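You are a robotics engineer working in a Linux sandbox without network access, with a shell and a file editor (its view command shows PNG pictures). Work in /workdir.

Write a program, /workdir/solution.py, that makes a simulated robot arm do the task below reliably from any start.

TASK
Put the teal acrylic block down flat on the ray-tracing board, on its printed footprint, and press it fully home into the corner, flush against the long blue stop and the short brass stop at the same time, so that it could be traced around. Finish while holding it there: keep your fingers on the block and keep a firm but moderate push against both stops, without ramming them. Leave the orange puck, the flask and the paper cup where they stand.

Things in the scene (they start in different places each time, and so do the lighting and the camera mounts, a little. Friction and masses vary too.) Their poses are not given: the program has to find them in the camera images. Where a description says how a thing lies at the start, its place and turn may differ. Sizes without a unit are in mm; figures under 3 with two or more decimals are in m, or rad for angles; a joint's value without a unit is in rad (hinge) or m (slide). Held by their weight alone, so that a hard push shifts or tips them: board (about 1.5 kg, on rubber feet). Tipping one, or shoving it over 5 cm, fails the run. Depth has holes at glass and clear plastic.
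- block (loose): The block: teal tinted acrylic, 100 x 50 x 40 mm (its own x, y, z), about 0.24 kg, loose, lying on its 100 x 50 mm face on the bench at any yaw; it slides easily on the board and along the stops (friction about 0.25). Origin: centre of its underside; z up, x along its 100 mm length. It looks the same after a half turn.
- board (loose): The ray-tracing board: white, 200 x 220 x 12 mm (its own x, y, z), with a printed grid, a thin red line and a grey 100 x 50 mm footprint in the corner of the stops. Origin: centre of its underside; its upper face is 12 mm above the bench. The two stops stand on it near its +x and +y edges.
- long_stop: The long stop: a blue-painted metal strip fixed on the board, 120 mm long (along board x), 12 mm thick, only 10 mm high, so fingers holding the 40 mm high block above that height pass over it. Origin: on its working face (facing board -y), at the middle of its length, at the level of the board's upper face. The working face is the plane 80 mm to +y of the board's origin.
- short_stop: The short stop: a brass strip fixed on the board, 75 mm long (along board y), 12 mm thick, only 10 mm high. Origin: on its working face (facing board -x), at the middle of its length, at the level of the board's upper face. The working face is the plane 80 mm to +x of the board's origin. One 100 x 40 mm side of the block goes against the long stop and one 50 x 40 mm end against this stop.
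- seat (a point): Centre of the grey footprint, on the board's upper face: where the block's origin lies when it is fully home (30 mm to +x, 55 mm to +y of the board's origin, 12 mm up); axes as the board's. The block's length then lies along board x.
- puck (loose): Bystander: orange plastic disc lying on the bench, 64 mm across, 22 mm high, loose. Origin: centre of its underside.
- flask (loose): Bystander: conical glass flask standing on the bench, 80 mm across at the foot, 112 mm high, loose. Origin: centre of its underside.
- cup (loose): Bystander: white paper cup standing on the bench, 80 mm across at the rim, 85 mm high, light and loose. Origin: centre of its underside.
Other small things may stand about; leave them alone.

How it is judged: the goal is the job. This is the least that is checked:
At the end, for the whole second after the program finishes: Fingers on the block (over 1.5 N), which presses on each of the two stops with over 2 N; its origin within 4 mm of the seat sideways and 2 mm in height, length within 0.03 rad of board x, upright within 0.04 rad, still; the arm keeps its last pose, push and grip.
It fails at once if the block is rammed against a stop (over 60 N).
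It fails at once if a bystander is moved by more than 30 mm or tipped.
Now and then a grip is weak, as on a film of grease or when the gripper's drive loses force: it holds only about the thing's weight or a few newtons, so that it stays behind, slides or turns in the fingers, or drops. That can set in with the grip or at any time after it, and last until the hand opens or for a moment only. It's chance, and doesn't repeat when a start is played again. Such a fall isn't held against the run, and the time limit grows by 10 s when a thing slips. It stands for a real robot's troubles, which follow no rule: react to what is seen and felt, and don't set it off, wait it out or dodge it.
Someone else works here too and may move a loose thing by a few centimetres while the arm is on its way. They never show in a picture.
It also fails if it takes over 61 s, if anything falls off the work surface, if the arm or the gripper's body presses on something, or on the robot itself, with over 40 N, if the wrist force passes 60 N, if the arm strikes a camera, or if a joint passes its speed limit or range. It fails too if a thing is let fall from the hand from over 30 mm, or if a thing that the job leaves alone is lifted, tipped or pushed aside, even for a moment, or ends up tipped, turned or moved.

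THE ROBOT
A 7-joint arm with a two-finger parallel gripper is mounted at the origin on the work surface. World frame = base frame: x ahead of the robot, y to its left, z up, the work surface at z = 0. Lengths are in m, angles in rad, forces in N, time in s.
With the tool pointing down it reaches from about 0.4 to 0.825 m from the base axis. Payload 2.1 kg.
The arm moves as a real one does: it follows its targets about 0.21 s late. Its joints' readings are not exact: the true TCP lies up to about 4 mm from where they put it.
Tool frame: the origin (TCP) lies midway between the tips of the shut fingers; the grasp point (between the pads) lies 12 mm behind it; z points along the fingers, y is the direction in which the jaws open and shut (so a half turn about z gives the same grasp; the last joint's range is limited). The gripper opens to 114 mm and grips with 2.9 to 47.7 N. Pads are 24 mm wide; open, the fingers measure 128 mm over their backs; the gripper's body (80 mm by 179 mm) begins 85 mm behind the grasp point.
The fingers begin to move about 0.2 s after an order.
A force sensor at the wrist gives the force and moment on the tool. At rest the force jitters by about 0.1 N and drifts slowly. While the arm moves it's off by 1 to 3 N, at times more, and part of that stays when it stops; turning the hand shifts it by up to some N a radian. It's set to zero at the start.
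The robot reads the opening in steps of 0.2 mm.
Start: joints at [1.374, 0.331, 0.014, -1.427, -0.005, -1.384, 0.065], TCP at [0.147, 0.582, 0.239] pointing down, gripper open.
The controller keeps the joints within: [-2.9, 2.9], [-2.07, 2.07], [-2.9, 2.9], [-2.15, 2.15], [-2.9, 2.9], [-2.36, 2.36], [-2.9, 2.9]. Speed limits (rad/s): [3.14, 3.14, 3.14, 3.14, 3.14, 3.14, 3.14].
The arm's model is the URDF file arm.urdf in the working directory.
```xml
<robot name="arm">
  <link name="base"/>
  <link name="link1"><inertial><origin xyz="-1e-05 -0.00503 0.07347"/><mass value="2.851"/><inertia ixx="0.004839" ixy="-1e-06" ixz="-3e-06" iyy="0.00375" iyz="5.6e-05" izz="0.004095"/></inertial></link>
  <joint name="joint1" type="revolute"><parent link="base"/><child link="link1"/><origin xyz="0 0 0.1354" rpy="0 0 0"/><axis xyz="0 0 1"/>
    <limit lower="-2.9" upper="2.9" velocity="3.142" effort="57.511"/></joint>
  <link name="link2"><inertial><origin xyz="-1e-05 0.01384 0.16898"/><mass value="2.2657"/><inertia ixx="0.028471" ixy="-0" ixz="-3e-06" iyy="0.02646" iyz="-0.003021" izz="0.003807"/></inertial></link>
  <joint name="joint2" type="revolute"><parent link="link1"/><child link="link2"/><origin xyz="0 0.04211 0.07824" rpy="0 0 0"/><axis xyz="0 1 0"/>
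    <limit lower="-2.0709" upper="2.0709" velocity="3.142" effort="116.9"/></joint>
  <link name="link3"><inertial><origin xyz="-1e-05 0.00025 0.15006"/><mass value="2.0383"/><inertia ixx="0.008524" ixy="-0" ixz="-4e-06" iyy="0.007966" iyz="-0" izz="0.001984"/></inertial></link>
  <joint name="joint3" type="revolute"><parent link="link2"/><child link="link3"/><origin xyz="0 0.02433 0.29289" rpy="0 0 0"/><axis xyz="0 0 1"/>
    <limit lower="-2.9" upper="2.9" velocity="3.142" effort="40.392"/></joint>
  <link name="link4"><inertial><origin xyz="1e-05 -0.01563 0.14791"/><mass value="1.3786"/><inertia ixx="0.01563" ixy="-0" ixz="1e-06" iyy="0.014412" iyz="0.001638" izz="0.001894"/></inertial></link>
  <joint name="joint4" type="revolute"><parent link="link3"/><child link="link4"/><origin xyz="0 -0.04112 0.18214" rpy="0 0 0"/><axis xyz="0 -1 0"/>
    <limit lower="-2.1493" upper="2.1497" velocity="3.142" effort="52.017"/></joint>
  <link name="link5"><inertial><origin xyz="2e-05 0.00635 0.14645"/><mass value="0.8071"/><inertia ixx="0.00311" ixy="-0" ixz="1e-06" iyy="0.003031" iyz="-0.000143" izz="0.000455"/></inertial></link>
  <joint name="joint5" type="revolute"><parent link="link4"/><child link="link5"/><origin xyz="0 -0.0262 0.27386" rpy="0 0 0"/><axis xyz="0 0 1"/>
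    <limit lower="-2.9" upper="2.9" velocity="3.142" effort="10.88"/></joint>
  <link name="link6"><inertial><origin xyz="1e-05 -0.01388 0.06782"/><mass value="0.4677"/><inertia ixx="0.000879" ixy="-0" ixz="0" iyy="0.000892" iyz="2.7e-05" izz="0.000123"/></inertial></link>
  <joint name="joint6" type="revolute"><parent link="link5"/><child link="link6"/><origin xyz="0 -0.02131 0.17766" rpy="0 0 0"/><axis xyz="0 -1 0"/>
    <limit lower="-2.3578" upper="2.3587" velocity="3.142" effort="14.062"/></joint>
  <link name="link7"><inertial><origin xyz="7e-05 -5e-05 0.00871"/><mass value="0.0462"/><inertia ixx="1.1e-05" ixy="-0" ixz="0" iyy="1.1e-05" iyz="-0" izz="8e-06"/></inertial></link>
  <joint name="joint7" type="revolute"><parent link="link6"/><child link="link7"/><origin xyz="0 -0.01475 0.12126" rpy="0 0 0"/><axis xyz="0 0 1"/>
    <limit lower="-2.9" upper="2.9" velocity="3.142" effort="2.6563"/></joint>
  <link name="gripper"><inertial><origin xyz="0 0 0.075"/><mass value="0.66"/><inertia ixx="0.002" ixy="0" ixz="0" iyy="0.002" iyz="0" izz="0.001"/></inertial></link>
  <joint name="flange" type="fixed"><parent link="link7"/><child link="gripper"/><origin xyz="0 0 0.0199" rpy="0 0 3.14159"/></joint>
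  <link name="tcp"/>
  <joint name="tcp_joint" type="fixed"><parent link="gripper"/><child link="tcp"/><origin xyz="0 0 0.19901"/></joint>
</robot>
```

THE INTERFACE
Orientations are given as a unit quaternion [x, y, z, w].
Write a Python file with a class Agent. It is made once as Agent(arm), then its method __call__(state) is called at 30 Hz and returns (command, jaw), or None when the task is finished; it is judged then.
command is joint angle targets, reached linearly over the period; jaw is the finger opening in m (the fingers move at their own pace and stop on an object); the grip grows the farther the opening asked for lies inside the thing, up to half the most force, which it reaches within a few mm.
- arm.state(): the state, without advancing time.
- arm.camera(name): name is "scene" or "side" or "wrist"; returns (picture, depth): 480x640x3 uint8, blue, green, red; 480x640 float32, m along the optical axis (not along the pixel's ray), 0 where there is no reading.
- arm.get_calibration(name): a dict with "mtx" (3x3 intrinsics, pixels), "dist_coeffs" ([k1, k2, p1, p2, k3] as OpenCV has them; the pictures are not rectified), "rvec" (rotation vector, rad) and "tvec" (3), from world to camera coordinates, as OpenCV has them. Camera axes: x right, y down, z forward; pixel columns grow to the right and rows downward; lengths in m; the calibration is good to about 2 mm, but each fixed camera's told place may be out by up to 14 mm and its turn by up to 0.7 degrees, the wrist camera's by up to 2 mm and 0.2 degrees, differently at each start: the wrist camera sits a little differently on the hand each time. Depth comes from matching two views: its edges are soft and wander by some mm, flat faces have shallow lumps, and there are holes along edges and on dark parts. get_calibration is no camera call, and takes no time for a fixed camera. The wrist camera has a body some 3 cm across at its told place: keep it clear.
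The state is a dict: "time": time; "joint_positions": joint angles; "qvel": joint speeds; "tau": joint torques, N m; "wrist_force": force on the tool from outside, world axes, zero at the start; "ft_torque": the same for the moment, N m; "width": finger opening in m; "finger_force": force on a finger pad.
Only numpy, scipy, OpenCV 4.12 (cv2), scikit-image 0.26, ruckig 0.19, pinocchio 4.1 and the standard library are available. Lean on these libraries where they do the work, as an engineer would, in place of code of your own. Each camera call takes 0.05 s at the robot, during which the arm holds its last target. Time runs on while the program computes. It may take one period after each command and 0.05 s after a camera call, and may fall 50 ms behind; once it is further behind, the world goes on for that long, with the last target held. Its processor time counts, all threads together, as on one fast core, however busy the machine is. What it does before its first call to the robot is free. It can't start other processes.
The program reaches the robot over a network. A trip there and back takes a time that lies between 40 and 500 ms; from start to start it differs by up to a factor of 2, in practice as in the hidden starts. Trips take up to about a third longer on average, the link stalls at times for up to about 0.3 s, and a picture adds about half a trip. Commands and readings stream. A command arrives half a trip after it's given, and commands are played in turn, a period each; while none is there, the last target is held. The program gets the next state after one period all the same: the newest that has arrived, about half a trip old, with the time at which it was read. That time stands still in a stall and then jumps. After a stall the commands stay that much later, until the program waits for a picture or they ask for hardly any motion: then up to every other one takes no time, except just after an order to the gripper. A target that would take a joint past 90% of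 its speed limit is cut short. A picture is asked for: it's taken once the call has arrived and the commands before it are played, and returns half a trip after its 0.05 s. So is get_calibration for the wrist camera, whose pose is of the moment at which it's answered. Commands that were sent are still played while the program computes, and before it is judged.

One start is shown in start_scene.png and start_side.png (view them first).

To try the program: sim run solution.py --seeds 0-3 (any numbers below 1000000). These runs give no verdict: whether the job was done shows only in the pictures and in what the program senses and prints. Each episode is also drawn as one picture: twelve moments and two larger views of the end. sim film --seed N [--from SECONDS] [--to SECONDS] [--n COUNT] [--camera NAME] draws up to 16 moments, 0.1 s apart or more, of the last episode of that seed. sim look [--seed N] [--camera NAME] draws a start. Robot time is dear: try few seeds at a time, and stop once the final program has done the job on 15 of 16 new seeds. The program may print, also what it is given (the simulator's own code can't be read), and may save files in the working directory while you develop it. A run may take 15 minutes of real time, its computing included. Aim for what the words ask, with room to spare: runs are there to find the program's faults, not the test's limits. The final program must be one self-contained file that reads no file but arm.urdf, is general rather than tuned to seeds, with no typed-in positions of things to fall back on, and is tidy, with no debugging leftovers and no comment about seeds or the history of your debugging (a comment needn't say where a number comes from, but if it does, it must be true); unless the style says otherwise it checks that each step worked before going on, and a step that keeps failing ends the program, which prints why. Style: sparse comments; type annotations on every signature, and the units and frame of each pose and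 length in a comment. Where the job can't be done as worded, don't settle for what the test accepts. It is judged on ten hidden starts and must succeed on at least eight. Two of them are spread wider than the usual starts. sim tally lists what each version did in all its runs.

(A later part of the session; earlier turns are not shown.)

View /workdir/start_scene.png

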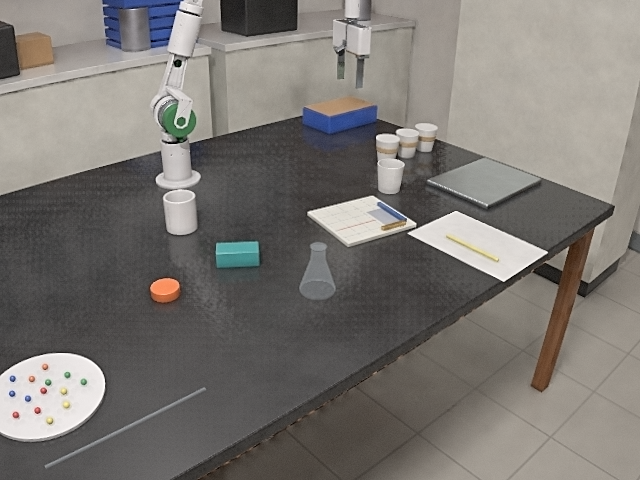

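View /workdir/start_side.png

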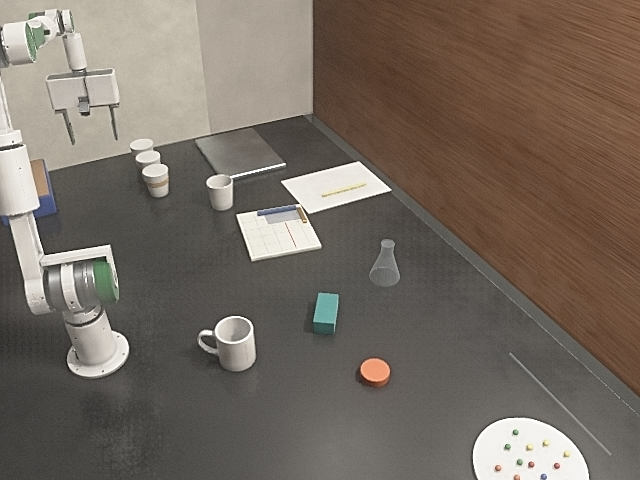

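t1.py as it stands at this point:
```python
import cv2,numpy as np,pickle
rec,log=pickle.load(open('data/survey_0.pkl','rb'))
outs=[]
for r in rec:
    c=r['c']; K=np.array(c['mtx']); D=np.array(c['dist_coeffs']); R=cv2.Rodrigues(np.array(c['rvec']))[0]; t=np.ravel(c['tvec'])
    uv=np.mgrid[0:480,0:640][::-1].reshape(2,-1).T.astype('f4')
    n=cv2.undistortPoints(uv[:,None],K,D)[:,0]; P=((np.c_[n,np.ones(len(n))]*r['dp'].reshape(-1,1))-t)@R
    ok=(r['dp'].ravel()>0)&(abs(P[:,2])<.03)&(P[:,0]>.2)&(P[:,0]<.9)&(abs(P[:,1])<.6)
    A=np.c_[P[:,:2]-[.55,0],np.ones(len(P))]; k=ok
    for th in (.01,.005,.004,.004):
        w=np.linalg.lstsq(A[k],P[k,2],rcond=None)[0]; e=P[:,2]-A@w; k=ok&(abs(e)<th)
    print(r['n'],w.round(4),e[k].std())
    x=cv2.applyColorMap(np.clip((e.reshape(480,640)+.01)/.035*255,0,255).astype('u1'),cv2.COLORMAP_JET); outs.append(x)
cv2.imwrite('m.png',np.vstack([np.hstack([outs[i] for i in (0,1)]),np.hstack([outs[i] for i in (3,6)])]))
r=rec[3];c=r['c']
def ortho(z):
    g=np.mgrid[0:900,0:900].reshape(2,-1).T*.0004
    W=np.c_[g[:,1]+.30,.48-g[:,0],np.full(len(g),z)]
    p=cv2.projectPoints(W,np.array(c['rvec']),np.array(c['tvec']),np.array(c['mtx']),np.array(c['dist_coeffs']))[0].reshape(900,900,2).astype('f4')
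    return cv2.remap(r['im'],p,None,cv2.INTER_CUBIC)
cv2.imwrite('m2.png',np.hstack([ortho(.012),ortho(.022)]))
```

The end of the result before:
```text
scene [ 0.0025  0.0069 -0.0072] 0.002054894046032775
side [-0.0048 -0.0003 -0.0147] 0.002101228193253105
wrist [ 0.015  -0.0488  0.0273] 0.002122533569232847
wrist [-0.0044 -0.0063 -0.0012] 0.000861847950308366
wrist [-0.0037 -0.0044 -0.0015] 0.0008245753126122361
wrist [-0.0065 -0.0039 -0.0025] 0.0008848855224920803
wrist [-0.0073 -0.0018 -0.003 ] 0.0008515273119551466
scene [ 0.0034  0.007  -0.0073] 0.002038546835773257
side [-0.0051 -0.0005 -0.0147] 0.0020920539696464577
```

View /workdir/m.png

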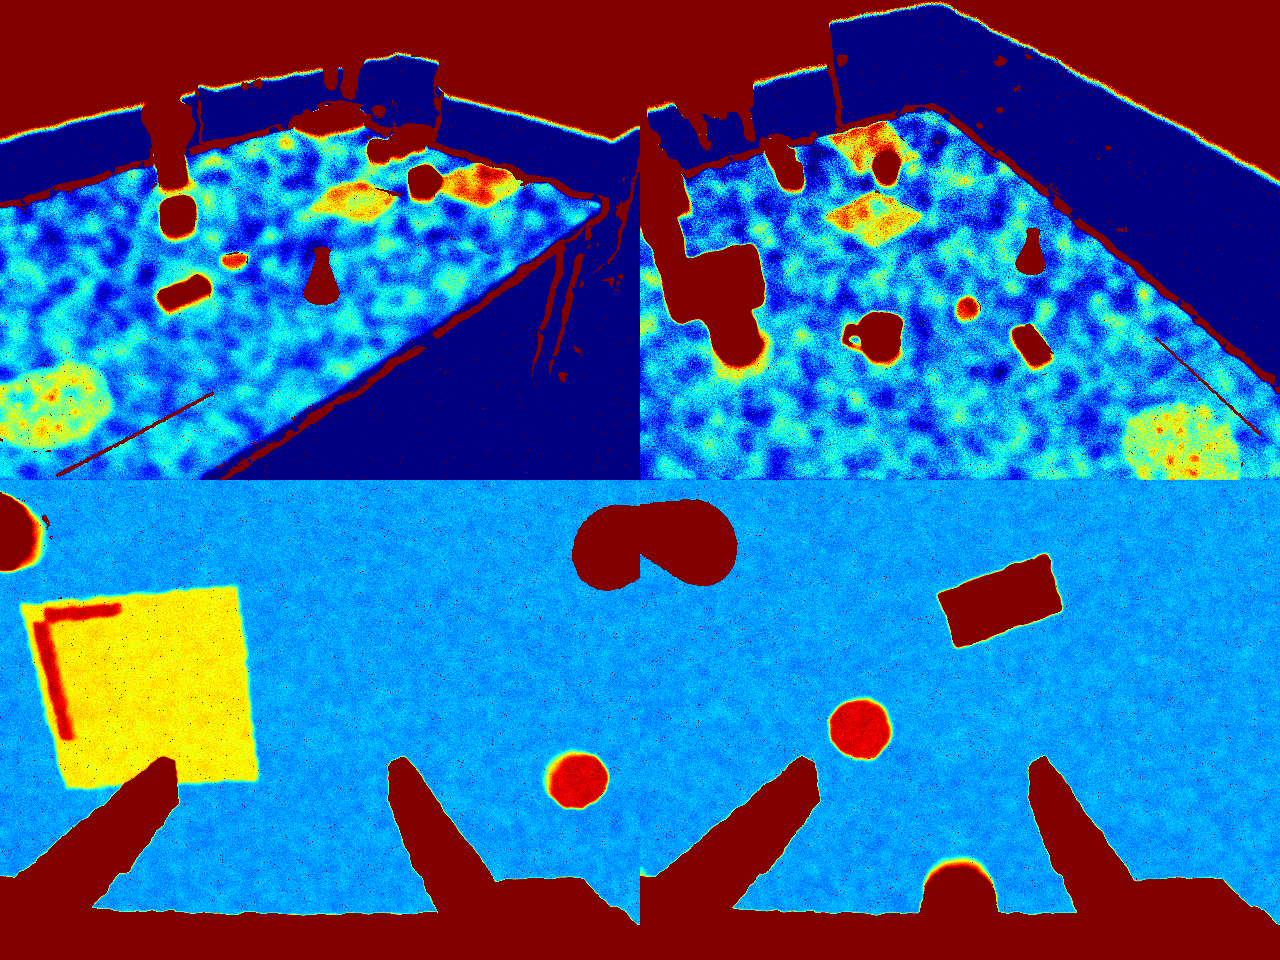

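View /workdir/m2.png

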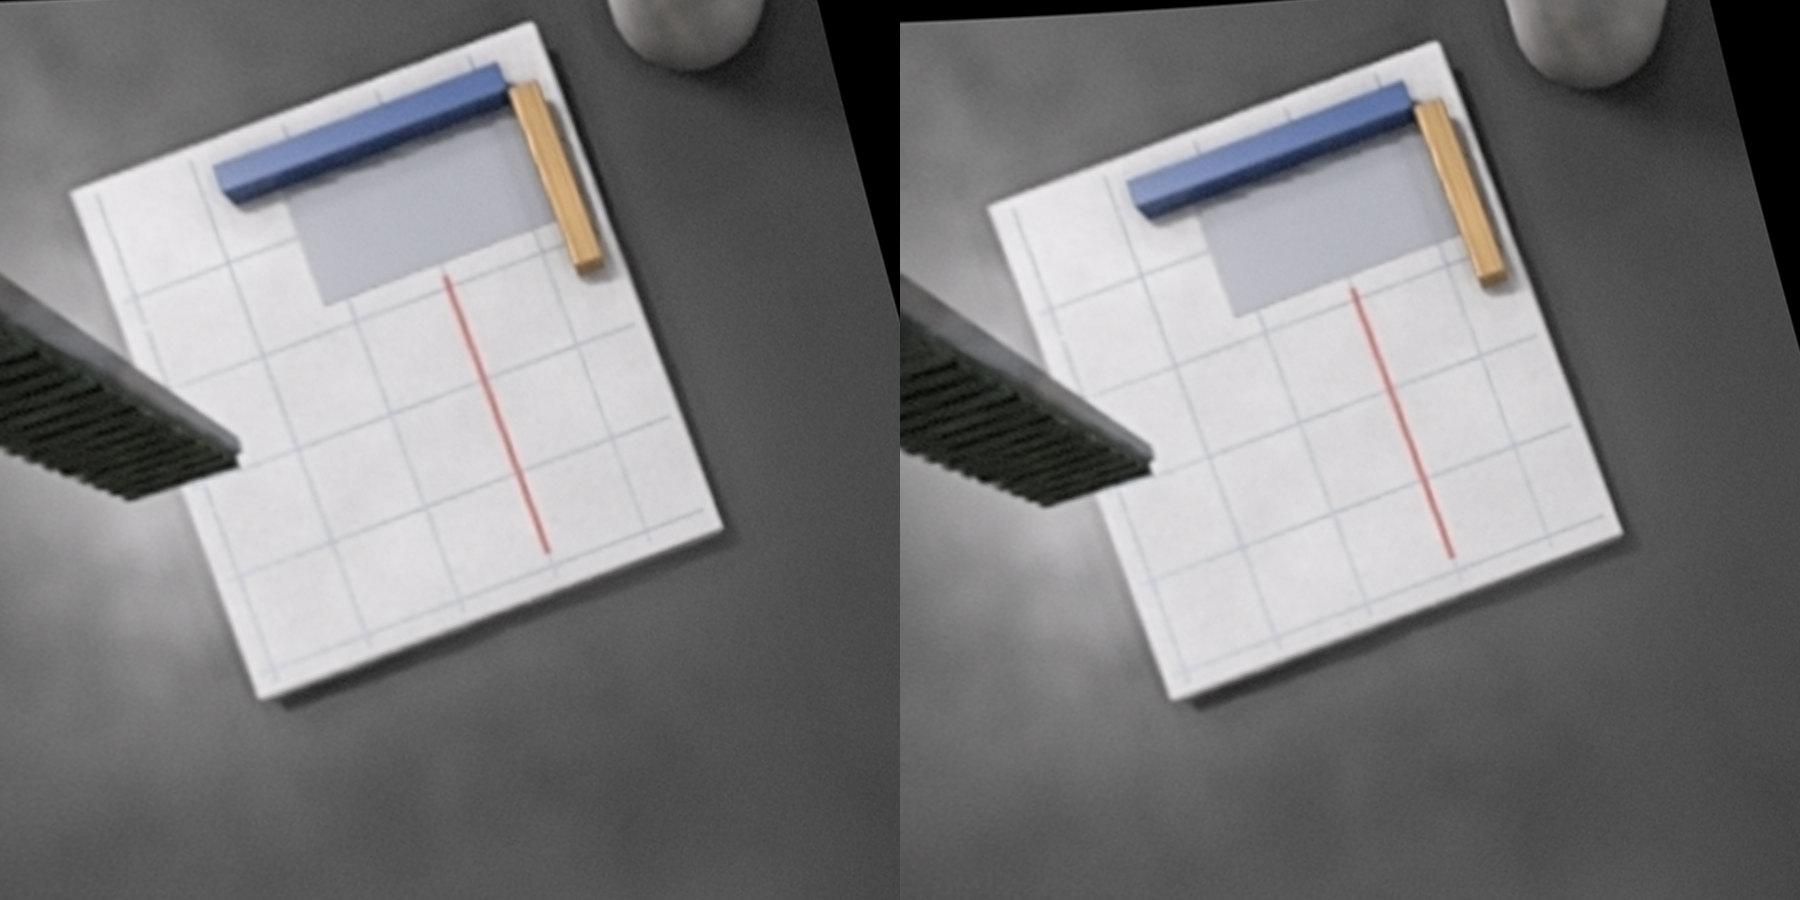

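```bash
cd /workdir; cat > p_see.py <<'E'
"""Seat the teal block in the corner of the ray-tracing board and hold it against both stops.

Lengths are in m, angles in rad, forces in N, times in s. A pose is a 4x4 matrix. "World" is the
base frame as the joint readings tell it; "bench frame" is the same with z measured from the bench
surface as one picture shows it.
"""
from __future__ import annotations

from collections import deque
from collections.abc import Callable, Generator
from dataclasses import dataclass
from typing import Any

import cv2
import numpy as np
import pinocchio as pin
from scipy.optimize import least_squares
from scipy.spatial.transform import Rotation

cv2.setNumThreads(1)

Array = np.ndarray
Command = tuple[Array, float]  # joint targets (rad), finger opening (m)
Steps = Generator[Command, None, Any]


@dataclass(frozen=True)
class Box:
    low: tuple[float, float, float]  # m, frame of the thing it belongs to
    high: tuple[float, float, float]  # m, same frame
    colour: tuple[float, float, float]  # blue, green, red weights that make it stand out


BLOCK = Box((-0.05, -0.025, 0.0), (0.05, 0.025, 0.04), (0.5, 0.5, -1.0))
SLAB = Box((-0.1, -0.11, 0.0), (0.1, 0.11, 0.012), (0.33, 0.33, 0.33))
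LONG_STOP = Box((-0.04, 0.08, 0.012), (0.08, 0.092, 0.022), (1.0, 0.0, -1.0))
SHORT_STOP = Box((0.08, 0.005, 0.012), (0.092, 0.08, 0.022), (-1.0, 0.0, 1.0))
BLOCK_WIDTH, BLOCK_HEIGHT = 0.05, 0.04  # m
SEAT = np.array([0.03, 0.055, 0.012])  # m, board frame
FLASK_HEIGHT = 0.112  # m
SEARCH_LOW, SEARCH_HIGH = np.array([0.1, -0.8]), np.array([1.0, 0.8])  # m, world xy
CELL = 0.005  # m, cell of the top-down maps


def make_pose(position: Array | tuple[float, ...], yaw: float = 0.0) -> Array:
    """Upright pose from a position (m) and a yaw (rad), in the position's frame."""
    pose = np.eye(4)
    pose[:3, :3] = Rotation.from_euler("z", yaw).as_matrix()
    pose[:3, 3] = position
    return pose


def apply(pose: Array, points: Array) -> Array:
    """Points (m) from the pose's own frame to its parent frame."""
    return points @ pose[:3, :3].T + pose[:3, 3]


def yaw_of(pose: Array) -> float:
    return float(np.arctan2(pose[1, 0], pose[0, 0]))


def tilt_of(pose: Array) -> float:
    return float(np.arccos(min(1.0, abs(pose[2, 2]))))


def nearest_half_turn(yaw: float, reference: float) -> float:
    return reference + (yaw - reference + np.pi / 2) % np.pi - np.pi / 2


def grid(low: Array, high: Array) -> Array:
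    """Cell centres (m) between two xy corners, indexed [x, y, coordinate]."""
    axes = [np.arange(a, b + CELL / 2, CELL) for a, b in zip(low, high)]
    return np.stack(np.meshgrid(*axes, indexing="ij"), axis=-1)


def fit_plane(points: Array, level: float, bands: tuple[float, ...]) -> Array | None:
    """(a, b, c) of z = a x + b y + c through the points near z = level; all lengths in m."""
    rows = np.c_[points[:, :2], np.ones(len(points))]
    plane = np.array([0.0, 0.0, level])
    for band in bands:
        near = np.abs(points[:, 2] - rows @ plane) < band
        if near.sum() < 20:
            return None
        plane = np.linalg.lstsq(rows[near], points[near, 2], rcond=None)[0]
    return plane


class Lens:
    def __init__(self, calibration: dict[str, Any]) -> None:
        self.matrix = np.asarray(calibration["mtx"], float)
        self.distortion = np.asarray(calibration["dist_coeffs"], float).ravel()
        to_camera = np.eye(4)
        to_camera[:3, :3] = cv2.Rodrigues(np.asarray(calibration["rvec"], float))[0]
        to_camera[:3, 3] = np.ravel(calibration["tvec"])
        self.pose = np.linalg.inv(to_camera)  # world, when the calibration was read
        pixels = np.mgrid[:480, :640][::-1].reshape(2, -1).T.astype(np.float32)
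        flat = cv2.undistortPoints(pixels[:, None], self.matrix, self.distortion)
        self.rays = np.dstack([flat.reshape(480, 640, 2), np.ones((480, 640), np.float32)])

    def project(self, points: Array) -> Array:
        """Pixels of points (m, camera frame); far outside the picture for those out of sight."""
        k1, k2, p1, p2, k3 = self.distortion
        x, y = (points[..., i] / np.maximum(points[..., 2], 1e-3) for i in (0, 1))
        r2 = x * x + y * y
        gain = 1 + r2 * (k1 + r2 * (k2 + r2 * k3))
        bent = np.stack([x * gain + 2 * p1 * x * y + p2 * (r2 + 2 * x * x),
                         y * gain + 2 * p2 * x * y + p1 * (r2 + 2 * y * y)], axis=-1)
        pixels = bent * np.diag(self.matrix)[:2] + self.matrix[:2, 2]
        pixels[r2 > 1.3 * np.sum(self.rays[0, 0, :2] ** 2)] = -100
        return pixels.astype(np.float32)


class View:
    """One picture with its point cloud in the bench frame."""

    def __init__(self, picture: Array, depth: Array, lens: Lens, pose: Array) -> None:
        """The pose is the camera's, in the world."""
        self.picture = picture.astype(np.float32)
        self.depth, self.lens, self.pose = depth, lens, pose
        self.points = cv2.transform(lens.rays * depth[..., None], pose[:3])
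        self.valid = (depth > 0) & (cv2.inRange(
            self.points, (*SEARCH_LOW, -0.04), (*SEARCH_HIGH, 1.0)) > 0)
        sample = self.points[::5, ::5][self.valid[::5, ::5]]
        sample = sample[sample[:, 2] < 0.04]
        self.bench = np.zeros(3)
        if len(sample):
            noise = 0.0015 + 0.004 * pose[2, 3]
            plane = fit_plane(sample, np.percentile(sample[:, 2], 20), (2 * noise,) + (noise,) * 3)
            self.bench = self.bench if plane is None else plane
        self.points[..., 2] -= self.bench_z(self.points)

    def bench_z(self, points: Array) -> Array:
        """World z (m) of the bench under the points (m)."""
        return points[..., 0] * self.bench[0] + points[..., 1] * self.bench[1] + self.bench[2]

    def to_world(self, pose: Array) -> Array:
        """A pose from the bench frame to the world."""
        world = pose.copy()
        world[2, 3] += self.bench_z(pose[:3, 3])
        return world

    def sample(self, image: Array, points: Array, outside: float = 0.0) -> Array:
        """The image's values where a 2D array of points (m, bench frame) shows."""
        world = points.copy()
        world[..., 2] += self.bench_z(points)
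        pixels = self.lens.project(apply(np.linalg.inv(self.pose), world))
        return cv2.remap(image, pixels, None, cv2.INTER_LINEAR, borderValue=outside)

    def heights(self) -> Array:
        """Height over the bench (m) for each pixel, -1 where unknown."""
        return np.where(self.valid, self.points[..., 2], np.float32(-1))

    def teal(self) -> Array:
        blue, green, red = cv2.split(self.picture)
        return ((np.minimum(blue, green) - red > 0.1 * green + 4)
                & (blue > 0.78 * green) & (green > 0.84 * blue))


def outline(box: Box, eye: Array) -> tuple[Array, Array]:
    """Points on a box's silhouette from an eye above it, and their normals (m, the box's frame)."""
    points, normals = [], []
    for axis in (0, 1):
        along = np.arange(box.low[1 - axis] + 0.005, box.high[1 - axis] - 0.004, 0.003)
        for sign, face in ((-1, box.low[axis]), (1, box.high[axis])):
            side = np.zeros((len(along), 3))
            side[:, axis], side[:, 1 - axis] = face, along
            side[:, 2] = box.low[2] if sign * (eye[axis] - face) > 0 else box.high[2]
            points.append(side)
            normals.append(np.tile(sign * np.eye(3)[axis], (len(along), 1)))
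    return np.vstack(points), np.vstack(normals)


def fit_outline(view: View, pose: Array, boxes: tuple[Box, ...]) -> Array | None:
    """Slide and turn a pose (bench frame) until the boxes' silhouettes lie on picture edges."""
    images = [cv2.transform(view.picture, np.array([box.colour])) for box in boxes]
    heights = cv2.dilate(view.heights(), np.ones((5, 5), np.uint8))
    for reach in (0.012, 0.005, 0.003):
        offsets = np.linspace(-reach, reach, 41)
        eye = apply(np.linalg.inv(pose), view.pose[:3, 3])
        rows, shifts = [], []
        for box, image in zip(boxes, images):
            points, normals = outline(box, eye)
            probes = apply(pose, points[:, None] + offsets[:, None] * normals[:, None])
            ceiling = pose[2, 3] + box.high[2] + 0.015
            seen = view.sample(heights, probes, outside=10.0).max(axis=1) < ceiling
            profile = cv2.GaussianBlur(view.sample(image, probes), (7, 1), 0)
            fall = np.maximum(-np.gradient(profile, axis=1), 0)
            peak = fall.argmax(axis=1)
            weight = np.maximum(fall - 0.5 * fall.max(axis=1, keepdims=True), 0)
            weight *= np.abs(offsets - offsets[peak, None]) < 0.002
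            seen &= (fall.max(axis=1) > 6000 * (offsets[1] - offsets[0])) & (abs(peak - 20) < 18)
            lever = points[:, 0] * normals[:, 1] - points[:, 1] * normals[:, 0]
            rows.append(np.c_[normals[:, :2], lever][seen])
            shifts.append(weight[seen] @ offsets / weight[seen].sum(axis=1))
        a, b = np.vstack(rows), np.concatenate(shifts)
        if len(b) < 20:
            return None
        step = least_squares(lambda x: a @ x - b, np.zeros(3), jac=lambda x: a.copy(),
                             loss="cauchy", f_scale=reach / 6, x_scale=(1, 1, 15)).x
        pose = pose @ make_pose((step[0], step[1], 0.0), step[2])
    agreeing = a[np.abs(a @ step - b) < 0.0012]
    return pose if np.abs(agreeing[:, :2]).sum(axis=0).min() >= 8 else None


def spot_block(view: View) -> Array | None:
    """Rough pose of the block (bench frame) from the upper face of the largest teal patch."""
    mask = view.teal() & view.valid & (view.points[..., 2] > 0.012) & (view.points[..., 2] < 0.25)
    count, labels, stats, _ = cv2.connectedComponentsWithStats(mask.astype(np.uint8))
    for label in 1 + np.argsort(-stats[1:count, cv2.CC_STAT_AREA])[:3]:
        points = view.points[labels == label]
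        points = points[::1 + len(points) // 4000]
        plane = fit_plane(points, np.percentile(points[:, 2], 65), (0.007, 0.005, 0.003, 0.003))
        if plane is None:
            continue
        top = points[np.abs(points[:, :2] @ plane[:2] + plane[2] - points[:, 2]) < 0.004]
        centre, size, angle = cv2.minAreaRect(top[:, :2])
        if not (0.07 < max(size) < 0.13 and 0.03 < min(size) < 0.075):
            continue
        yaw = np.radians(angle) + (np.pi / 2 if size[1] > size[0] else 0.0)
        pose = make_pose((*centre, plane @ (*centre, 1.0)), yaw)
        lean = Rotation.align_vectors([[-plane[0], -plane[1], 1.0]], [[0.0, 0.0, 1.0]])[0]
        pose[:3, :3] = lean.as_matrix() @ pose[:3, :3]
        return pose @ make_pose((0.0, 0.0, -BLOCK_HEIGHT))
    return None


def measure_block(view: View) -> Array | None:
    """Pose of the block (bench frame) from a close picture."""
    rough = spot_block(view)
    return None if rough is None else fit_outline(view, rough, (BLOCK,))


def spot_board(view: View, low: Array, high: Array, yaws: Array) -> tuple[float, Array]:
    """Score (up to 3) and rough pose (bench frame) of the board between two xy corners (m)."""
    cells = grid(low, high)
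    blue, green, red = cv2.split(view.picture)
    heights = view.heights()
    flat = heights < 0.035
    layers = (((heights > 0.006) & flat) * np.float32(1) - (np.abs(heights) < 0.006),
              (blue - np.maximum(green, red) > 0.12 * blue + 3) & flat,
              (red - blue > 0.22 * red + 3) & (green > 0.62 * red) & flat)
    boxes = (SLAB, LONG_STOP, SHORT_STOP)
    top_down = cv2.GaussianBlur(np.dstack([
        view.sample(layer.astype(np.float32),
                    np.dstack([cells, np.full(cells.shape[:2], box.high[2] - 0.003)]))
        for layer, box in zip(layers, boxes)]), (3, 3), 0)

    half = 34
    local = grid(np.full(2, -half * CELL), np.full(2, half * CELL))

    def cover(box: Box, margin: float = 0.0) -> Array:
        return np.all((local > np.subtract(box.low[:2], margin))
                      & (local < np.add(box.high[:2], margin)), axis=-1)

    template = np.dstack([cover(box) / cover(box).sum() for box in boxes]).astype(np.float32)
    rim = cover(SLAB, 0.02) & ~cover(SLAB)
    template[..., 0] = (template[..., 0] - rim / rim.sum()) / 2
    best = (-np.inf, np.eye(4))
    for yaw in yaws:
        turn = cv2.getRotationMatrix2D((half, half), np.degrees(yaw), 1.0)
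        scores = cv2.matchTemplate(
            top_down, cv2.warpAffine(template, turn, template.shape[:2]), cv2.TM_CCORR)
        _, score, _, (j, i) = cv2.minMaxLoc(scores)
        if score > best[0]:
            best = (score, make_pose((*cells[i + half, j + half], 0.0), yaw))
    return best


def measure_board(view: View, guess: Array) -> Array | None:
    """Pose of the board (bench frame) from a close picture and a rough pose (world)."""
    yaws = yaw_of(guess) + np.linspace(-0.5, 0.5, 17)
    score, rough = spot_board(view, guess[:2, 3] - 0.27, guess[:2, 3] + 0.27, yaws)
    return fit_outline(view, rough, (SLAB, LONG_STOP, SHORT_STOP)) if score > 0.9 else None


def find_obstacles(views: list[View]) -> Array:
    """Points (m, bench frame) on what stands on the bench, except the block."""
    clouds = []
    for view in views:
        block = cv2.dilate(view.teal().astype(np.uint8), np.ones((11, 11), np.uint8)) > 0
        heights = view.heights()
        raised = ((heights > 0.012) & (heights < 0.17) & ~block).astype(np.uint8)
        clouds.append(view.points[cv2.erode(raised, np.ones((3, 3), np.uint8)) > 0])
    # Glass stands where all views have a broad hole in their depth.
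    cells = grid(SEARCH_LOW, SEARCH_HIGH)
    waist = np.dstack([cells, np.full(cells.shape[:2], 0.015)])
    glass = np.ones(cells.shape[:2], bool)
    for view in views:
        holes = cv2.erode((view.depth == 0).astype(np.uint8), np.ones((9, 9), np.uint8))
        glass &= view.sample(cv2.dilate(holes, np.ones((15, 15), np.uint8)), waist) > 0
    clouds.append(np.c_[cells[glass], np.full(glass.sum(), FLASK_HEIGHT)])
    points = np.vstack(clouds)
    points = points[np.argsort(-points[:, 2])]
    keys = np.round(points[:, :2] / (2 * CELL)).astype(int) @ (1000, 1)
    return points[np.unique(keys, return_index=True)[1]]
E
cat > t2.py <<'E'
from p_see import *
import pickle,time
rec,log=pickle.load(open('data/survey_0.pkl','rb'))
def f(p): return None if p is None else (p[:3,3].round(4),round(yaw_of(p),4),round(tilt_of(p),3))
vs=[]
for r in rec:
    t=time.time(); L=Lens(r['c']); t1=time.time(); v=View(r['im'],r['dp'],L,L.pose); t2=time.time(); vs.append(v)
    b=spot_block(v); t3=time.time()
    print(r['n'],v.bench.round(4),'t',round(t1-t,3),round(t2-t1,3),round(t3-t2,3),f(b))
    if r['n']=='wrist':
        t=time.time();print('  block',f(measure_block(v)),time.time()-t);t=time.time(); print('  board',f(measure_board(v,g)),time.time()-t,spot_board(v,g[:2,3]-.27,g[:2,3]+.27,yaw_of(g)+np.linspace(-.5,.5,17))[0])
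    else:
        s,g=spot_board(v,SEARCH_LOW,SEARCH_HIGH,np.radians(np.arange(0,360,8))); print('  ',s,f(g),time.time()-t3)
t=time.time();o=find_obstacles(vs[:2]);print(len(o),time.time()-t)
im=np.zeros((800,450,3),'u1')
for p in o: cv2.circle(im,(int((p[0]-.1)*500),int((.8-p[1])*500)),2,[int(c) for c in cv2.applyColorMap(np.uint8([[p[2]/.12*255 if p[2]<.12 else 255]]),2)[0,0]],-1)
cv2.imwrite('m.png',im)
E
python3 t2.py
```

View /workdir/m.png

```text
Traceback (most recent call last):
  File "/workdir/t2.py", line 8, in <module>
    b=spot_block(v); t3=time.time()
  File "/workdir/p_see.py", line 216, in spot_block
    centre, size, angle = cv2.minAreaRect(top[:, :2])
                          ~~~~~~~~~~~~~~~^^^^^^^^^^^^
cv2.error: OpenCV(4.12.0) /io/opencv/modules/imgproc/src/convhull.cpp:143: error: (-215:Assertion failed) total >= 0 && (depth == CV_32F || depth == CV_32S) in function 'convexHull'
```

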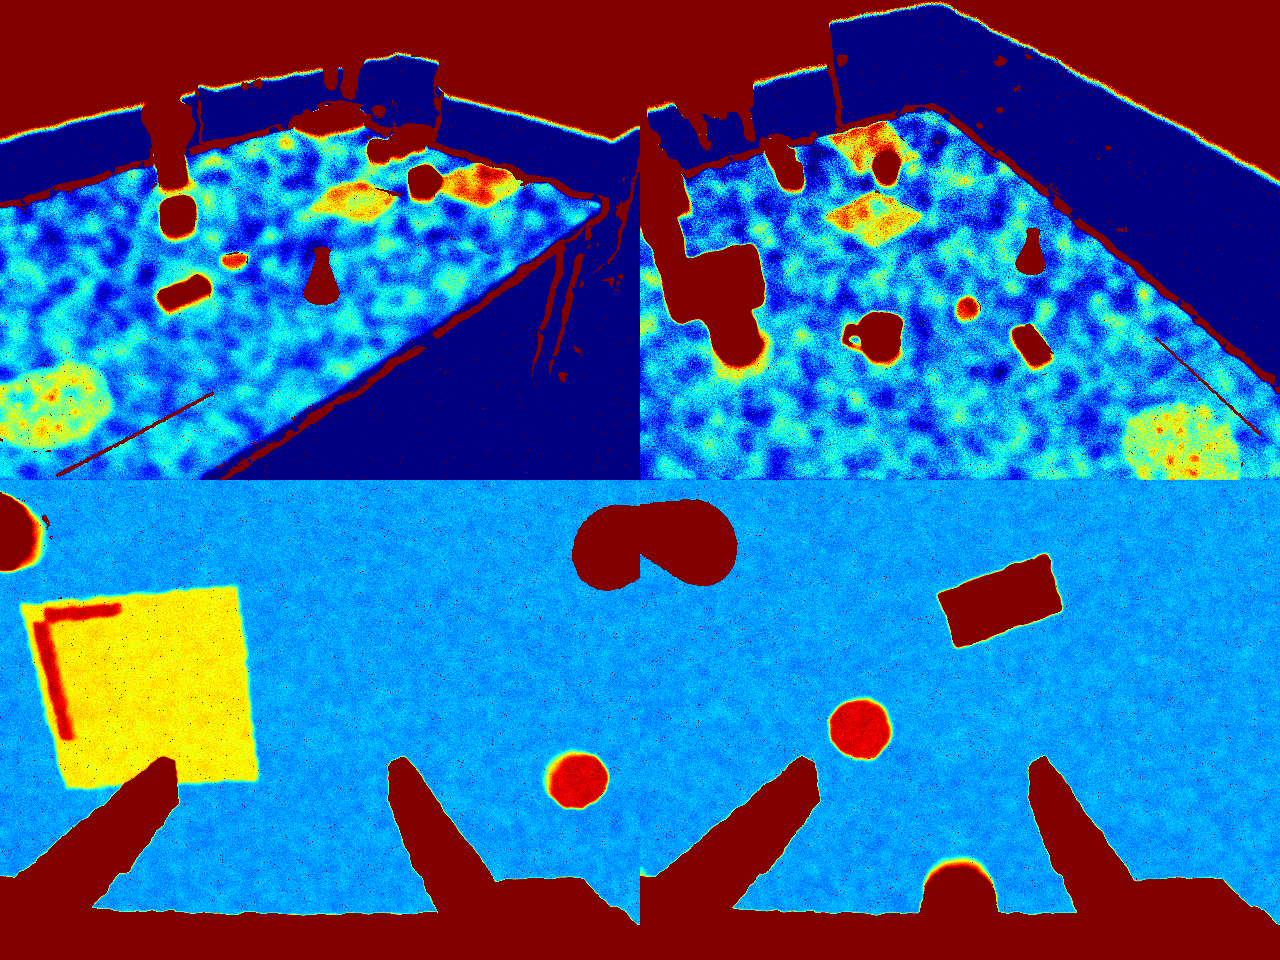

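```bash
cd /workdir; sed -i 's/cv2.minAreaRect(top\[:, :2\])/cv2.minAreaRect(top[:, :2].astype(np.float32))/' p_see.py; python3 -c "
import pickle
rec,log=pickle.load(open('data/survey_0.pkl','rb'));print(rec[0]['dp'].dtype)"; python3 t2.py
```

```text
float32
scene [ 0.0028  0.0056 -0.0092] t 0.057 0.025 0.015 (array([ 5.719e-01, -3.078e-01, -5.000e-04]), 1.4507, 0.055)
   1.9817888736724854 (array([0.465, 0.34 , 0.   ]), 0.4189, 0.0) 0.45049524307250977
side [-0.0051 -0.0019 -0.0122] t 0.039 0.023 0.012 (array([ 0.5676, -0.3125, -0.0021]), 1.4636, 0.086)
   2.3275251388549805 (array([0.47, 0.34, 0.  ]), 0.4189, 0.0) 0.3909304141998291
wrist [ 0.0029 -0.007   0.0014] t 0.045 0.021 0.009 None
  block None 0.006568193435668945
  board (array([0.4609, 0.336 , 0.    ]), 0.3578, 0.0) 0.1014564037322998 1.491658091545105
wrist [-0.0044 -0.0063  0.0011] t 0.046 0.039 0.013 None
  block None 0.007286787033081055
  board (array([0.4576, 0.3373, 0.    ]), 0.3578, 0.0) 0.09127211570739746 2.3469042778015137
wrist [-0.0037 -0.0045  0.0006] t 0.039 0.032 0.009 None
  block None 0.00670933723449707
  board None 0.10361099243164062 1.1324450969696045
wrist [-0.0065 -0.0039  0.001 ] t 0.042 0.027 0.015 (array([ 5.674e-01, -3.100e-01, -2.000e-04]), 1.4935, 0.006)
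  block (array([ 5.666e-01, -3.087e-01, -2.000e-04]), 1.5237, 0.006) 0.03182363510131836
  board None 0.06562399864196777 0.3501761555671692
wrist [-0.0073 -0.0018  0.001 ] t 0.037 0.021 0.008 (array([ 5.670e-01, -3.089e-01, -1.000e-04]), 1.5182, 0.002)
  block (array([ 5.666e-01, -3.084e-01, -1.000e-04]), 1.5239, 0.002) 0.018597841262817383
  board None 0.05824017524719238 0.10343876481056213
scene [ 0.0032  0.0059 -0.0094] t 0.039 0.021 0.009 (array([ 0.5683, -0.3101, -0.0016]), 1.5086, 0.02)
   2.041473388671875 (array([0.465, 0.34 , 0.   ]), 0.4189, 0.0) 0.3868904113769531
side [-0.0048 -0.0018 -0.0124] t 0.033 0.024 0.01 (array([ 5.705e-01, -3.108e-01, -2.000e-04]), 1.4001, 0.091)
   2.250232696533203 (array([0.47, 0.34, 0.  ]), 0.4189, 0.0) 0.3968796730041504
1133 0.03372788429260254
```

```bash
cd /workdir; cat > p_move.py <<'E'


class Kinematics:
    def __init__(self) -> None:
        self.model = pin.buildModelFromUrdf("arm.urdf")
        self.data = self.model.createData()
        self.tcp = self.model.getFrameId("tcp")

    def forward(self, joints: Array) -> Array:
        """Pose of the TCP in the world."""
        pin.framesForwardKinematics(self.model, self.data, joints)
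        return self.data.oMf[self.tcp].homogeneous.copy()

    def inverse(self, position: Array, yaw: float, joints: Array) -> Array:
        """Joints near the given ones with the TCP at a position (m, world), pointing down."""
        rotation = make_pose(position, yaw)[:3, :3] * (1, -1, -1)
        for _ in range(40):
            pose = self.forward(joints)
            error = np.r_[position - pose[:3, 3], pin.log3(rotation @ pose[:3, :3].T), -joints[2]]
            if np.abs(error).max() < 1e-6:
                if np.all(np.abs(joints) < self.model.upperPositionLimit - 0.02):
                    return joints
                break
            jacobian = np.vstack([pin.computeFrameJacobian(
                self.model, self.data, joints, self.tcp, pin.LOCAL_WORLD_ALIGNED), np.eye(7)[2]])
            step = np.linalg.solve(jacobian.T @ jacobian + 1e-7 * np.eye(7), jacobian.T @ error)
            joints = joints + step * min(1.0, 0.3 / np.abs(step).max())
        raise RuntimeError(f"{np.round(position, 3)} is out of reach")
E
cat > p_exp.py <<'E'

import pickle
def f(p): return None if p is None else ((p[:3,3]*1000).round(1),round(yaw_of(p),4),round(tilt_of(p),3))
class Agent:
    def __init__(s,arm): s.arm=arm; s.k=Kinematics(); s.g=s.run(); s.log=[]; s.rec=[]; s.jaw=.074; s.ph=''; s.F=deque(maxlen=4)
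    def __call__(s,st):
        s.st=st; s.F.append(st['wrist_force']); c=next(s.g,None)
        s.log.append(dict(st,p=s.p.copy(),tcp=s.k.forward(st['joint_positions']),ph=s.ph))
        if c is None: pickle.dump((s.rec,s.log),open('data/exp.pkl','wb'))
        return c
    def tcp(s): return s.k.forward(s.st['joint_positions'])
    def cmd(s): s.q=s.k.inverse(s.p,s.y,s.q); return s.q,s.jaw
    def wait(s,T):
        for i in range(int(T*30)): yield s.cmd()
    def go(s,p,y,T,w=.7):
        p0,y0=s.p.copy(),s.y; n=int(T*30)
        cy=lambda p:np.array([np.hypot(*p[:2]),np.arctan2(p[1],p[0]),p[2]])
        for i in range(1,n+1):
            u=i/n;u=10*u**3-15*u**4+6*u**5; r,a,z=cy(p0)+(cy(p)-cy(p0))*u; s.p=np.array([r*np.cos(a),r*np.sin(a),z]); s.y=y0+(y-y0)*u; yield s.cmd()
        yield from s.wait(w)
    def look(s,n='wrist'):
        im,dp=s.arm.camera(n); L=s.L[n]; s.st=s.arm.state()
        P=s.tcp()@s.he if n=='wrist' else L.pose
        s.rec.append(dict(n=n,im=im,dp=dp,c=s.C[n],pose=P,tcp=s.tcp())); return View(im,dp,L,P)
    def both(s,g):
        v=s.look(); b=measure_block(v); B=measure_board(v,g); T=s.tcp()
        print(round(s.st['time'],1),'inhand',f(np.linalg.inv(T@np.diag([1,-1,-1,1]))@v.to_world(b)),'board',f(B),v.bench.round(4),'rel',f(np.linalg.inv(B)@b) if B is not None else None)
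        return v.to_world(b),v.to_world(B),T
    def run(s):
        s.q=s.st['joint_positions']; T=s.tcp(); s.p=T[:3,3].copy(); s.y=yaw_of(T)
        s.C={n:s.arm.get_calibration(n) for n in ('scene','side','wrist')}; s.L={n:Lens(c) for n,c in s.C.items()}
        s.he=np.linalg.inv(T)@s.L['wrist'].pose
        s.look('scene');v=s.look('side'); b=spot_block(v); sc,g=spot_board(v,SEARCH_LOW,SEARCH_HIGH,np.radians(np.arange(0,360,8)))
        y=nearest_half_turn(yaw_of(b),np.arctan2(b[1,3],b[0,3]))
        yield from s.go(np.r_[b[:2,3],.17],y,2.5)
        for z in (.075,.017):
            v=s.look(); b=v.to_world(measure_block(v)); print(f(b),v.bench)
            yield from s.go(b[:3,3]+[0,0,z],nearest_half_turn(yaw_of(b),s.y),1.1)
        v=s.look(); b=v.to_world(measure_block(v)); print(f(b),f(s.tcp()))
        s.jaw=.04; s.ph='close'; yield from s.wait(1)
        s.ph='lift'; yield from s.go(s.p+[0,0,.055],s.y,1)
        v=s.look(); print('inhand',f(np.linalg.inv(s.tcp()@np.diag([1,-1,-1,1]))@v.to_world(measure_block(v))))
        yield from s.go(np.r_[apply(g,np.array([.01,.02,0]))[:2],s.p[2]],yaw_of(g),2.5)
        for off in ((-.006,-.006,.018),(-.004,-.004,.003)):
            b,g,T=s.both(g)
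            dy=nearest_half_turn(yaw_of(g)-yaw_of(b),0)
            p=apply(g,SEAT+off)+make_pose((0,0,0),dy)[:3,:3]@(T[:3,3]-b[:3,3])
            yield from s.go(p,yaw_of(T)+dy,1.1)
        s.both(g); R=g[:3,:3]; s.ph='zero'; yield from s.wait(.4); F0=np.mean(s.F,0)
        for ax,sg,th in ((2,-1,2.5),(1,1,3.5),(0,1,3.5)):
            s.ph=f'ramp{ax}'
            for i in range(150):
                if -sg*(R[:,ax]@(np.mean(s.F,0)-F0))>th: break
                s.p=s.p+sg*R[:,ax]*.002/30; yield s.cmd()
            s.ph='hold'; yield from s.wait(2)
        s.both(g)
        for d in ((.0005,0,0),(0,.0005,0),(0,0,.0005),(-.001,-.001,0)):
            s.ph='step'; s.p=s.p+R@d; yield from s.wait(2)
        s.both(g)
        s.ph='back'; yield from s.go(s.p+R@[-.004,-.004,.004],s.y,1); s.rec.append(dict(R=R,F0=F0))
E
cat p_see.py p_move.py p_exp.py > exp.py; sim run exp.py --seeds 2
cat > plot.py <<'E'
import pickle,numpy as np
rec,log=pickle.load(open('data/exp.pkl','rb')); R,F0=rec[-1]['R'],rec[-1]['F0']
np.set_printoptions(suppress=True,linewidth=200)
i0=[i for i,l in enumerate(log) if l['ph']=='zero'][0]; p0=log[i0]['p']
for l in [l for l in log if l['ph']=='close'][::2]: print(round(l['time'],2),l['width'],l['finger_force'],l['wrist_force'].round(1))
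for i in range(i0,len(log)-5,5):
    l=log[i]; F=np.mean([k['wrist_force'] for k in log[i:i+3]],0); M=np.mean([k['ft_torque'] for k in log[i:i+3]],0)-log[i0]['ft_torque']
    print(f"{l['time']:.2f} {l['ph']:6}",((l['p']-p0)@R*1e3).round(2),((l['tcp'][:3,3]-p0)@R*1e3).round(2),((F-F0)@R).round(1),(M@R).round(2),round(l['finger_force'],1),round(l['width'],4))
E
python3 plot.py
```

```text
seed 2: stopped at 13.88 s: the program stopped with an error, or used up its computing time (13.88 s, 0.33 s of it while the program computed)
  peaks (forces smoothed over 0.04 s; joint_speed as a share of its limit): {'wrist_N': 3.14, 'joint_speed': 0.42}; upsets: ['block was moved 19 mm at 2.8 s']
  printed:
    Traceback (most recent call last):
      File "/workdir/exp.py", line 330, in __call__
        s.st=st; s.F.append(st['wrist_force']); c=next(s.g,None)
                                                  ~~~~^^^^^^^^^^
      File "/workdir/exp.py", line 368, in run
        b,g,T=s.both(g)
              ~~~~~~^^^
      File "/workdir/exp.py", line 351, in both
        return v.to_world(b),v.to_world(B),T
                             ~~~~~~~~~~^^^
      File "/workdir/exp.py", line 138, in to_world
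        world = pose.copy()
                ^^^^^^^^^
    AttributeError: 'NoneType' object has no attribute 'copy'
    (array([ 597.6, -298.8,   -4. ]), 3.0911, 0.002) [-0.00663686 -0.00427502 -0.0013457 ]
    (array([ 598.1, -298. ,   -3.9]), 3.093, 0.001) [-0.00682183 -0.00386774 -0.00095377]
    (array([ 597.3, -297.6,   -3.7]), 3.0926, 0.002) (array([ 598.1, -298. ,   13.1]), -0.0485, 0.0)
    inhand (array([  0.6,  -0.6, -16.7]), -3.136, 0.001)
    13.9 inhand (array([  1. ,  -0.5, -16.6]), -3.1381, 0.01) board None [-0.0075 -0.0048  0.0005] rel None
seed 2 drawn, picture: /workdir/pics/film_2_2.png
1 run
Traceback (most recent call last):
  File "/workdir/plot.py", line 2, in <module>
    rec,log=pickle.load(open('data/exp.pkl','rb')); R,F0=rec[-1]['R'],rec[-1]['F0']
                        ~~~~^^^^^^^^^^^^^^^^^^^^^
FileNotFoundError: [Errno 2] No such file or directory: 'data/exp.pkl'
```

View /workdir/pics/film_2_2.png

```bash
cd /workdir; sim film --seed 2 --from 11 --to 13.8 --n 4 --camera wrist
```

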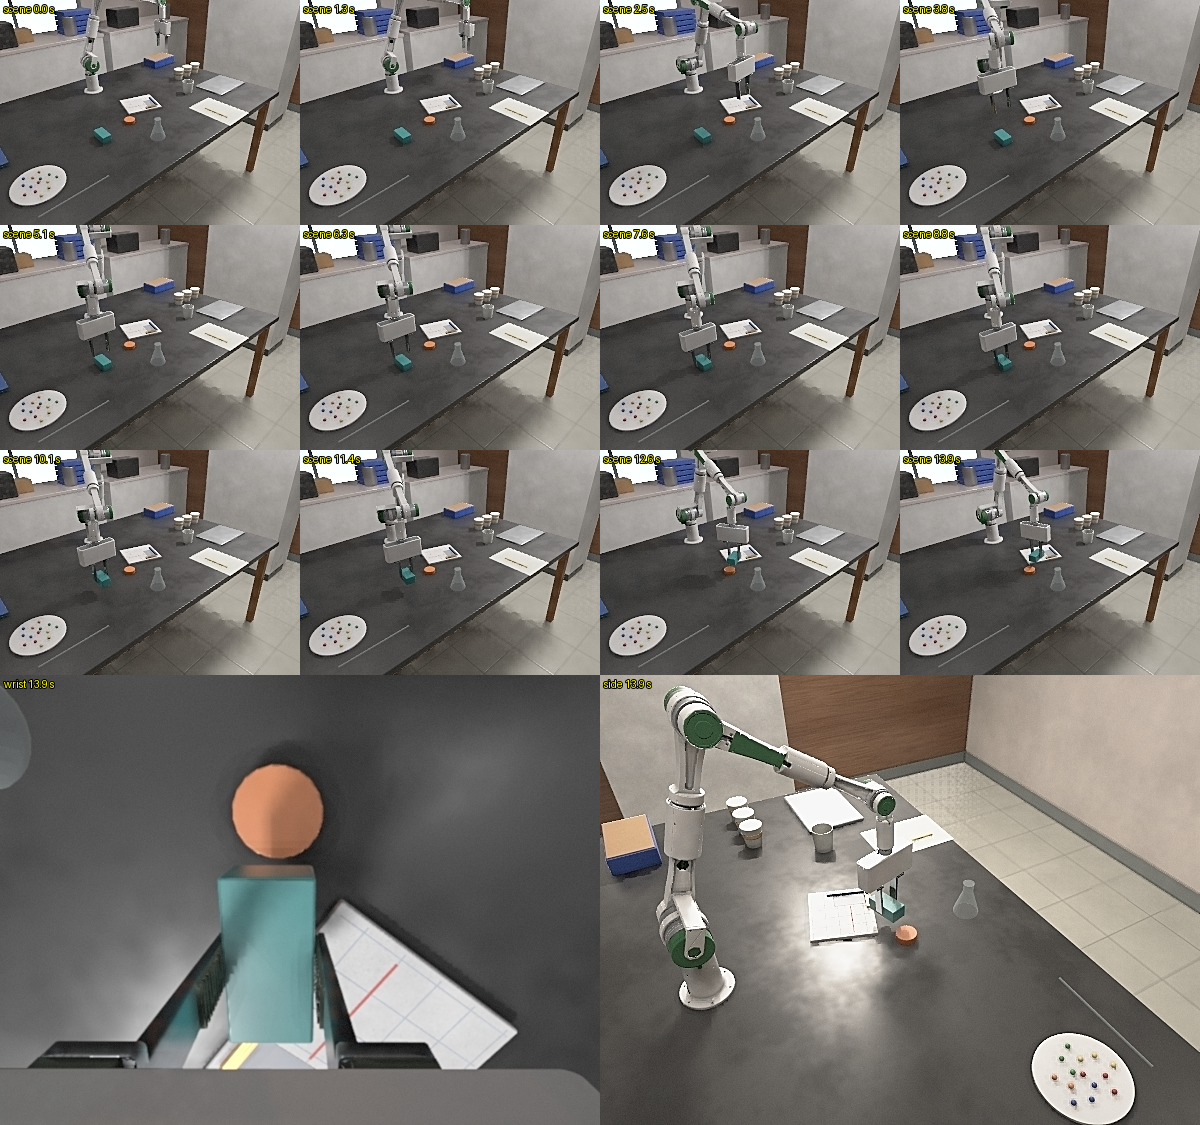

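```text
picture: /workdir/pics/part_0_2.png
```

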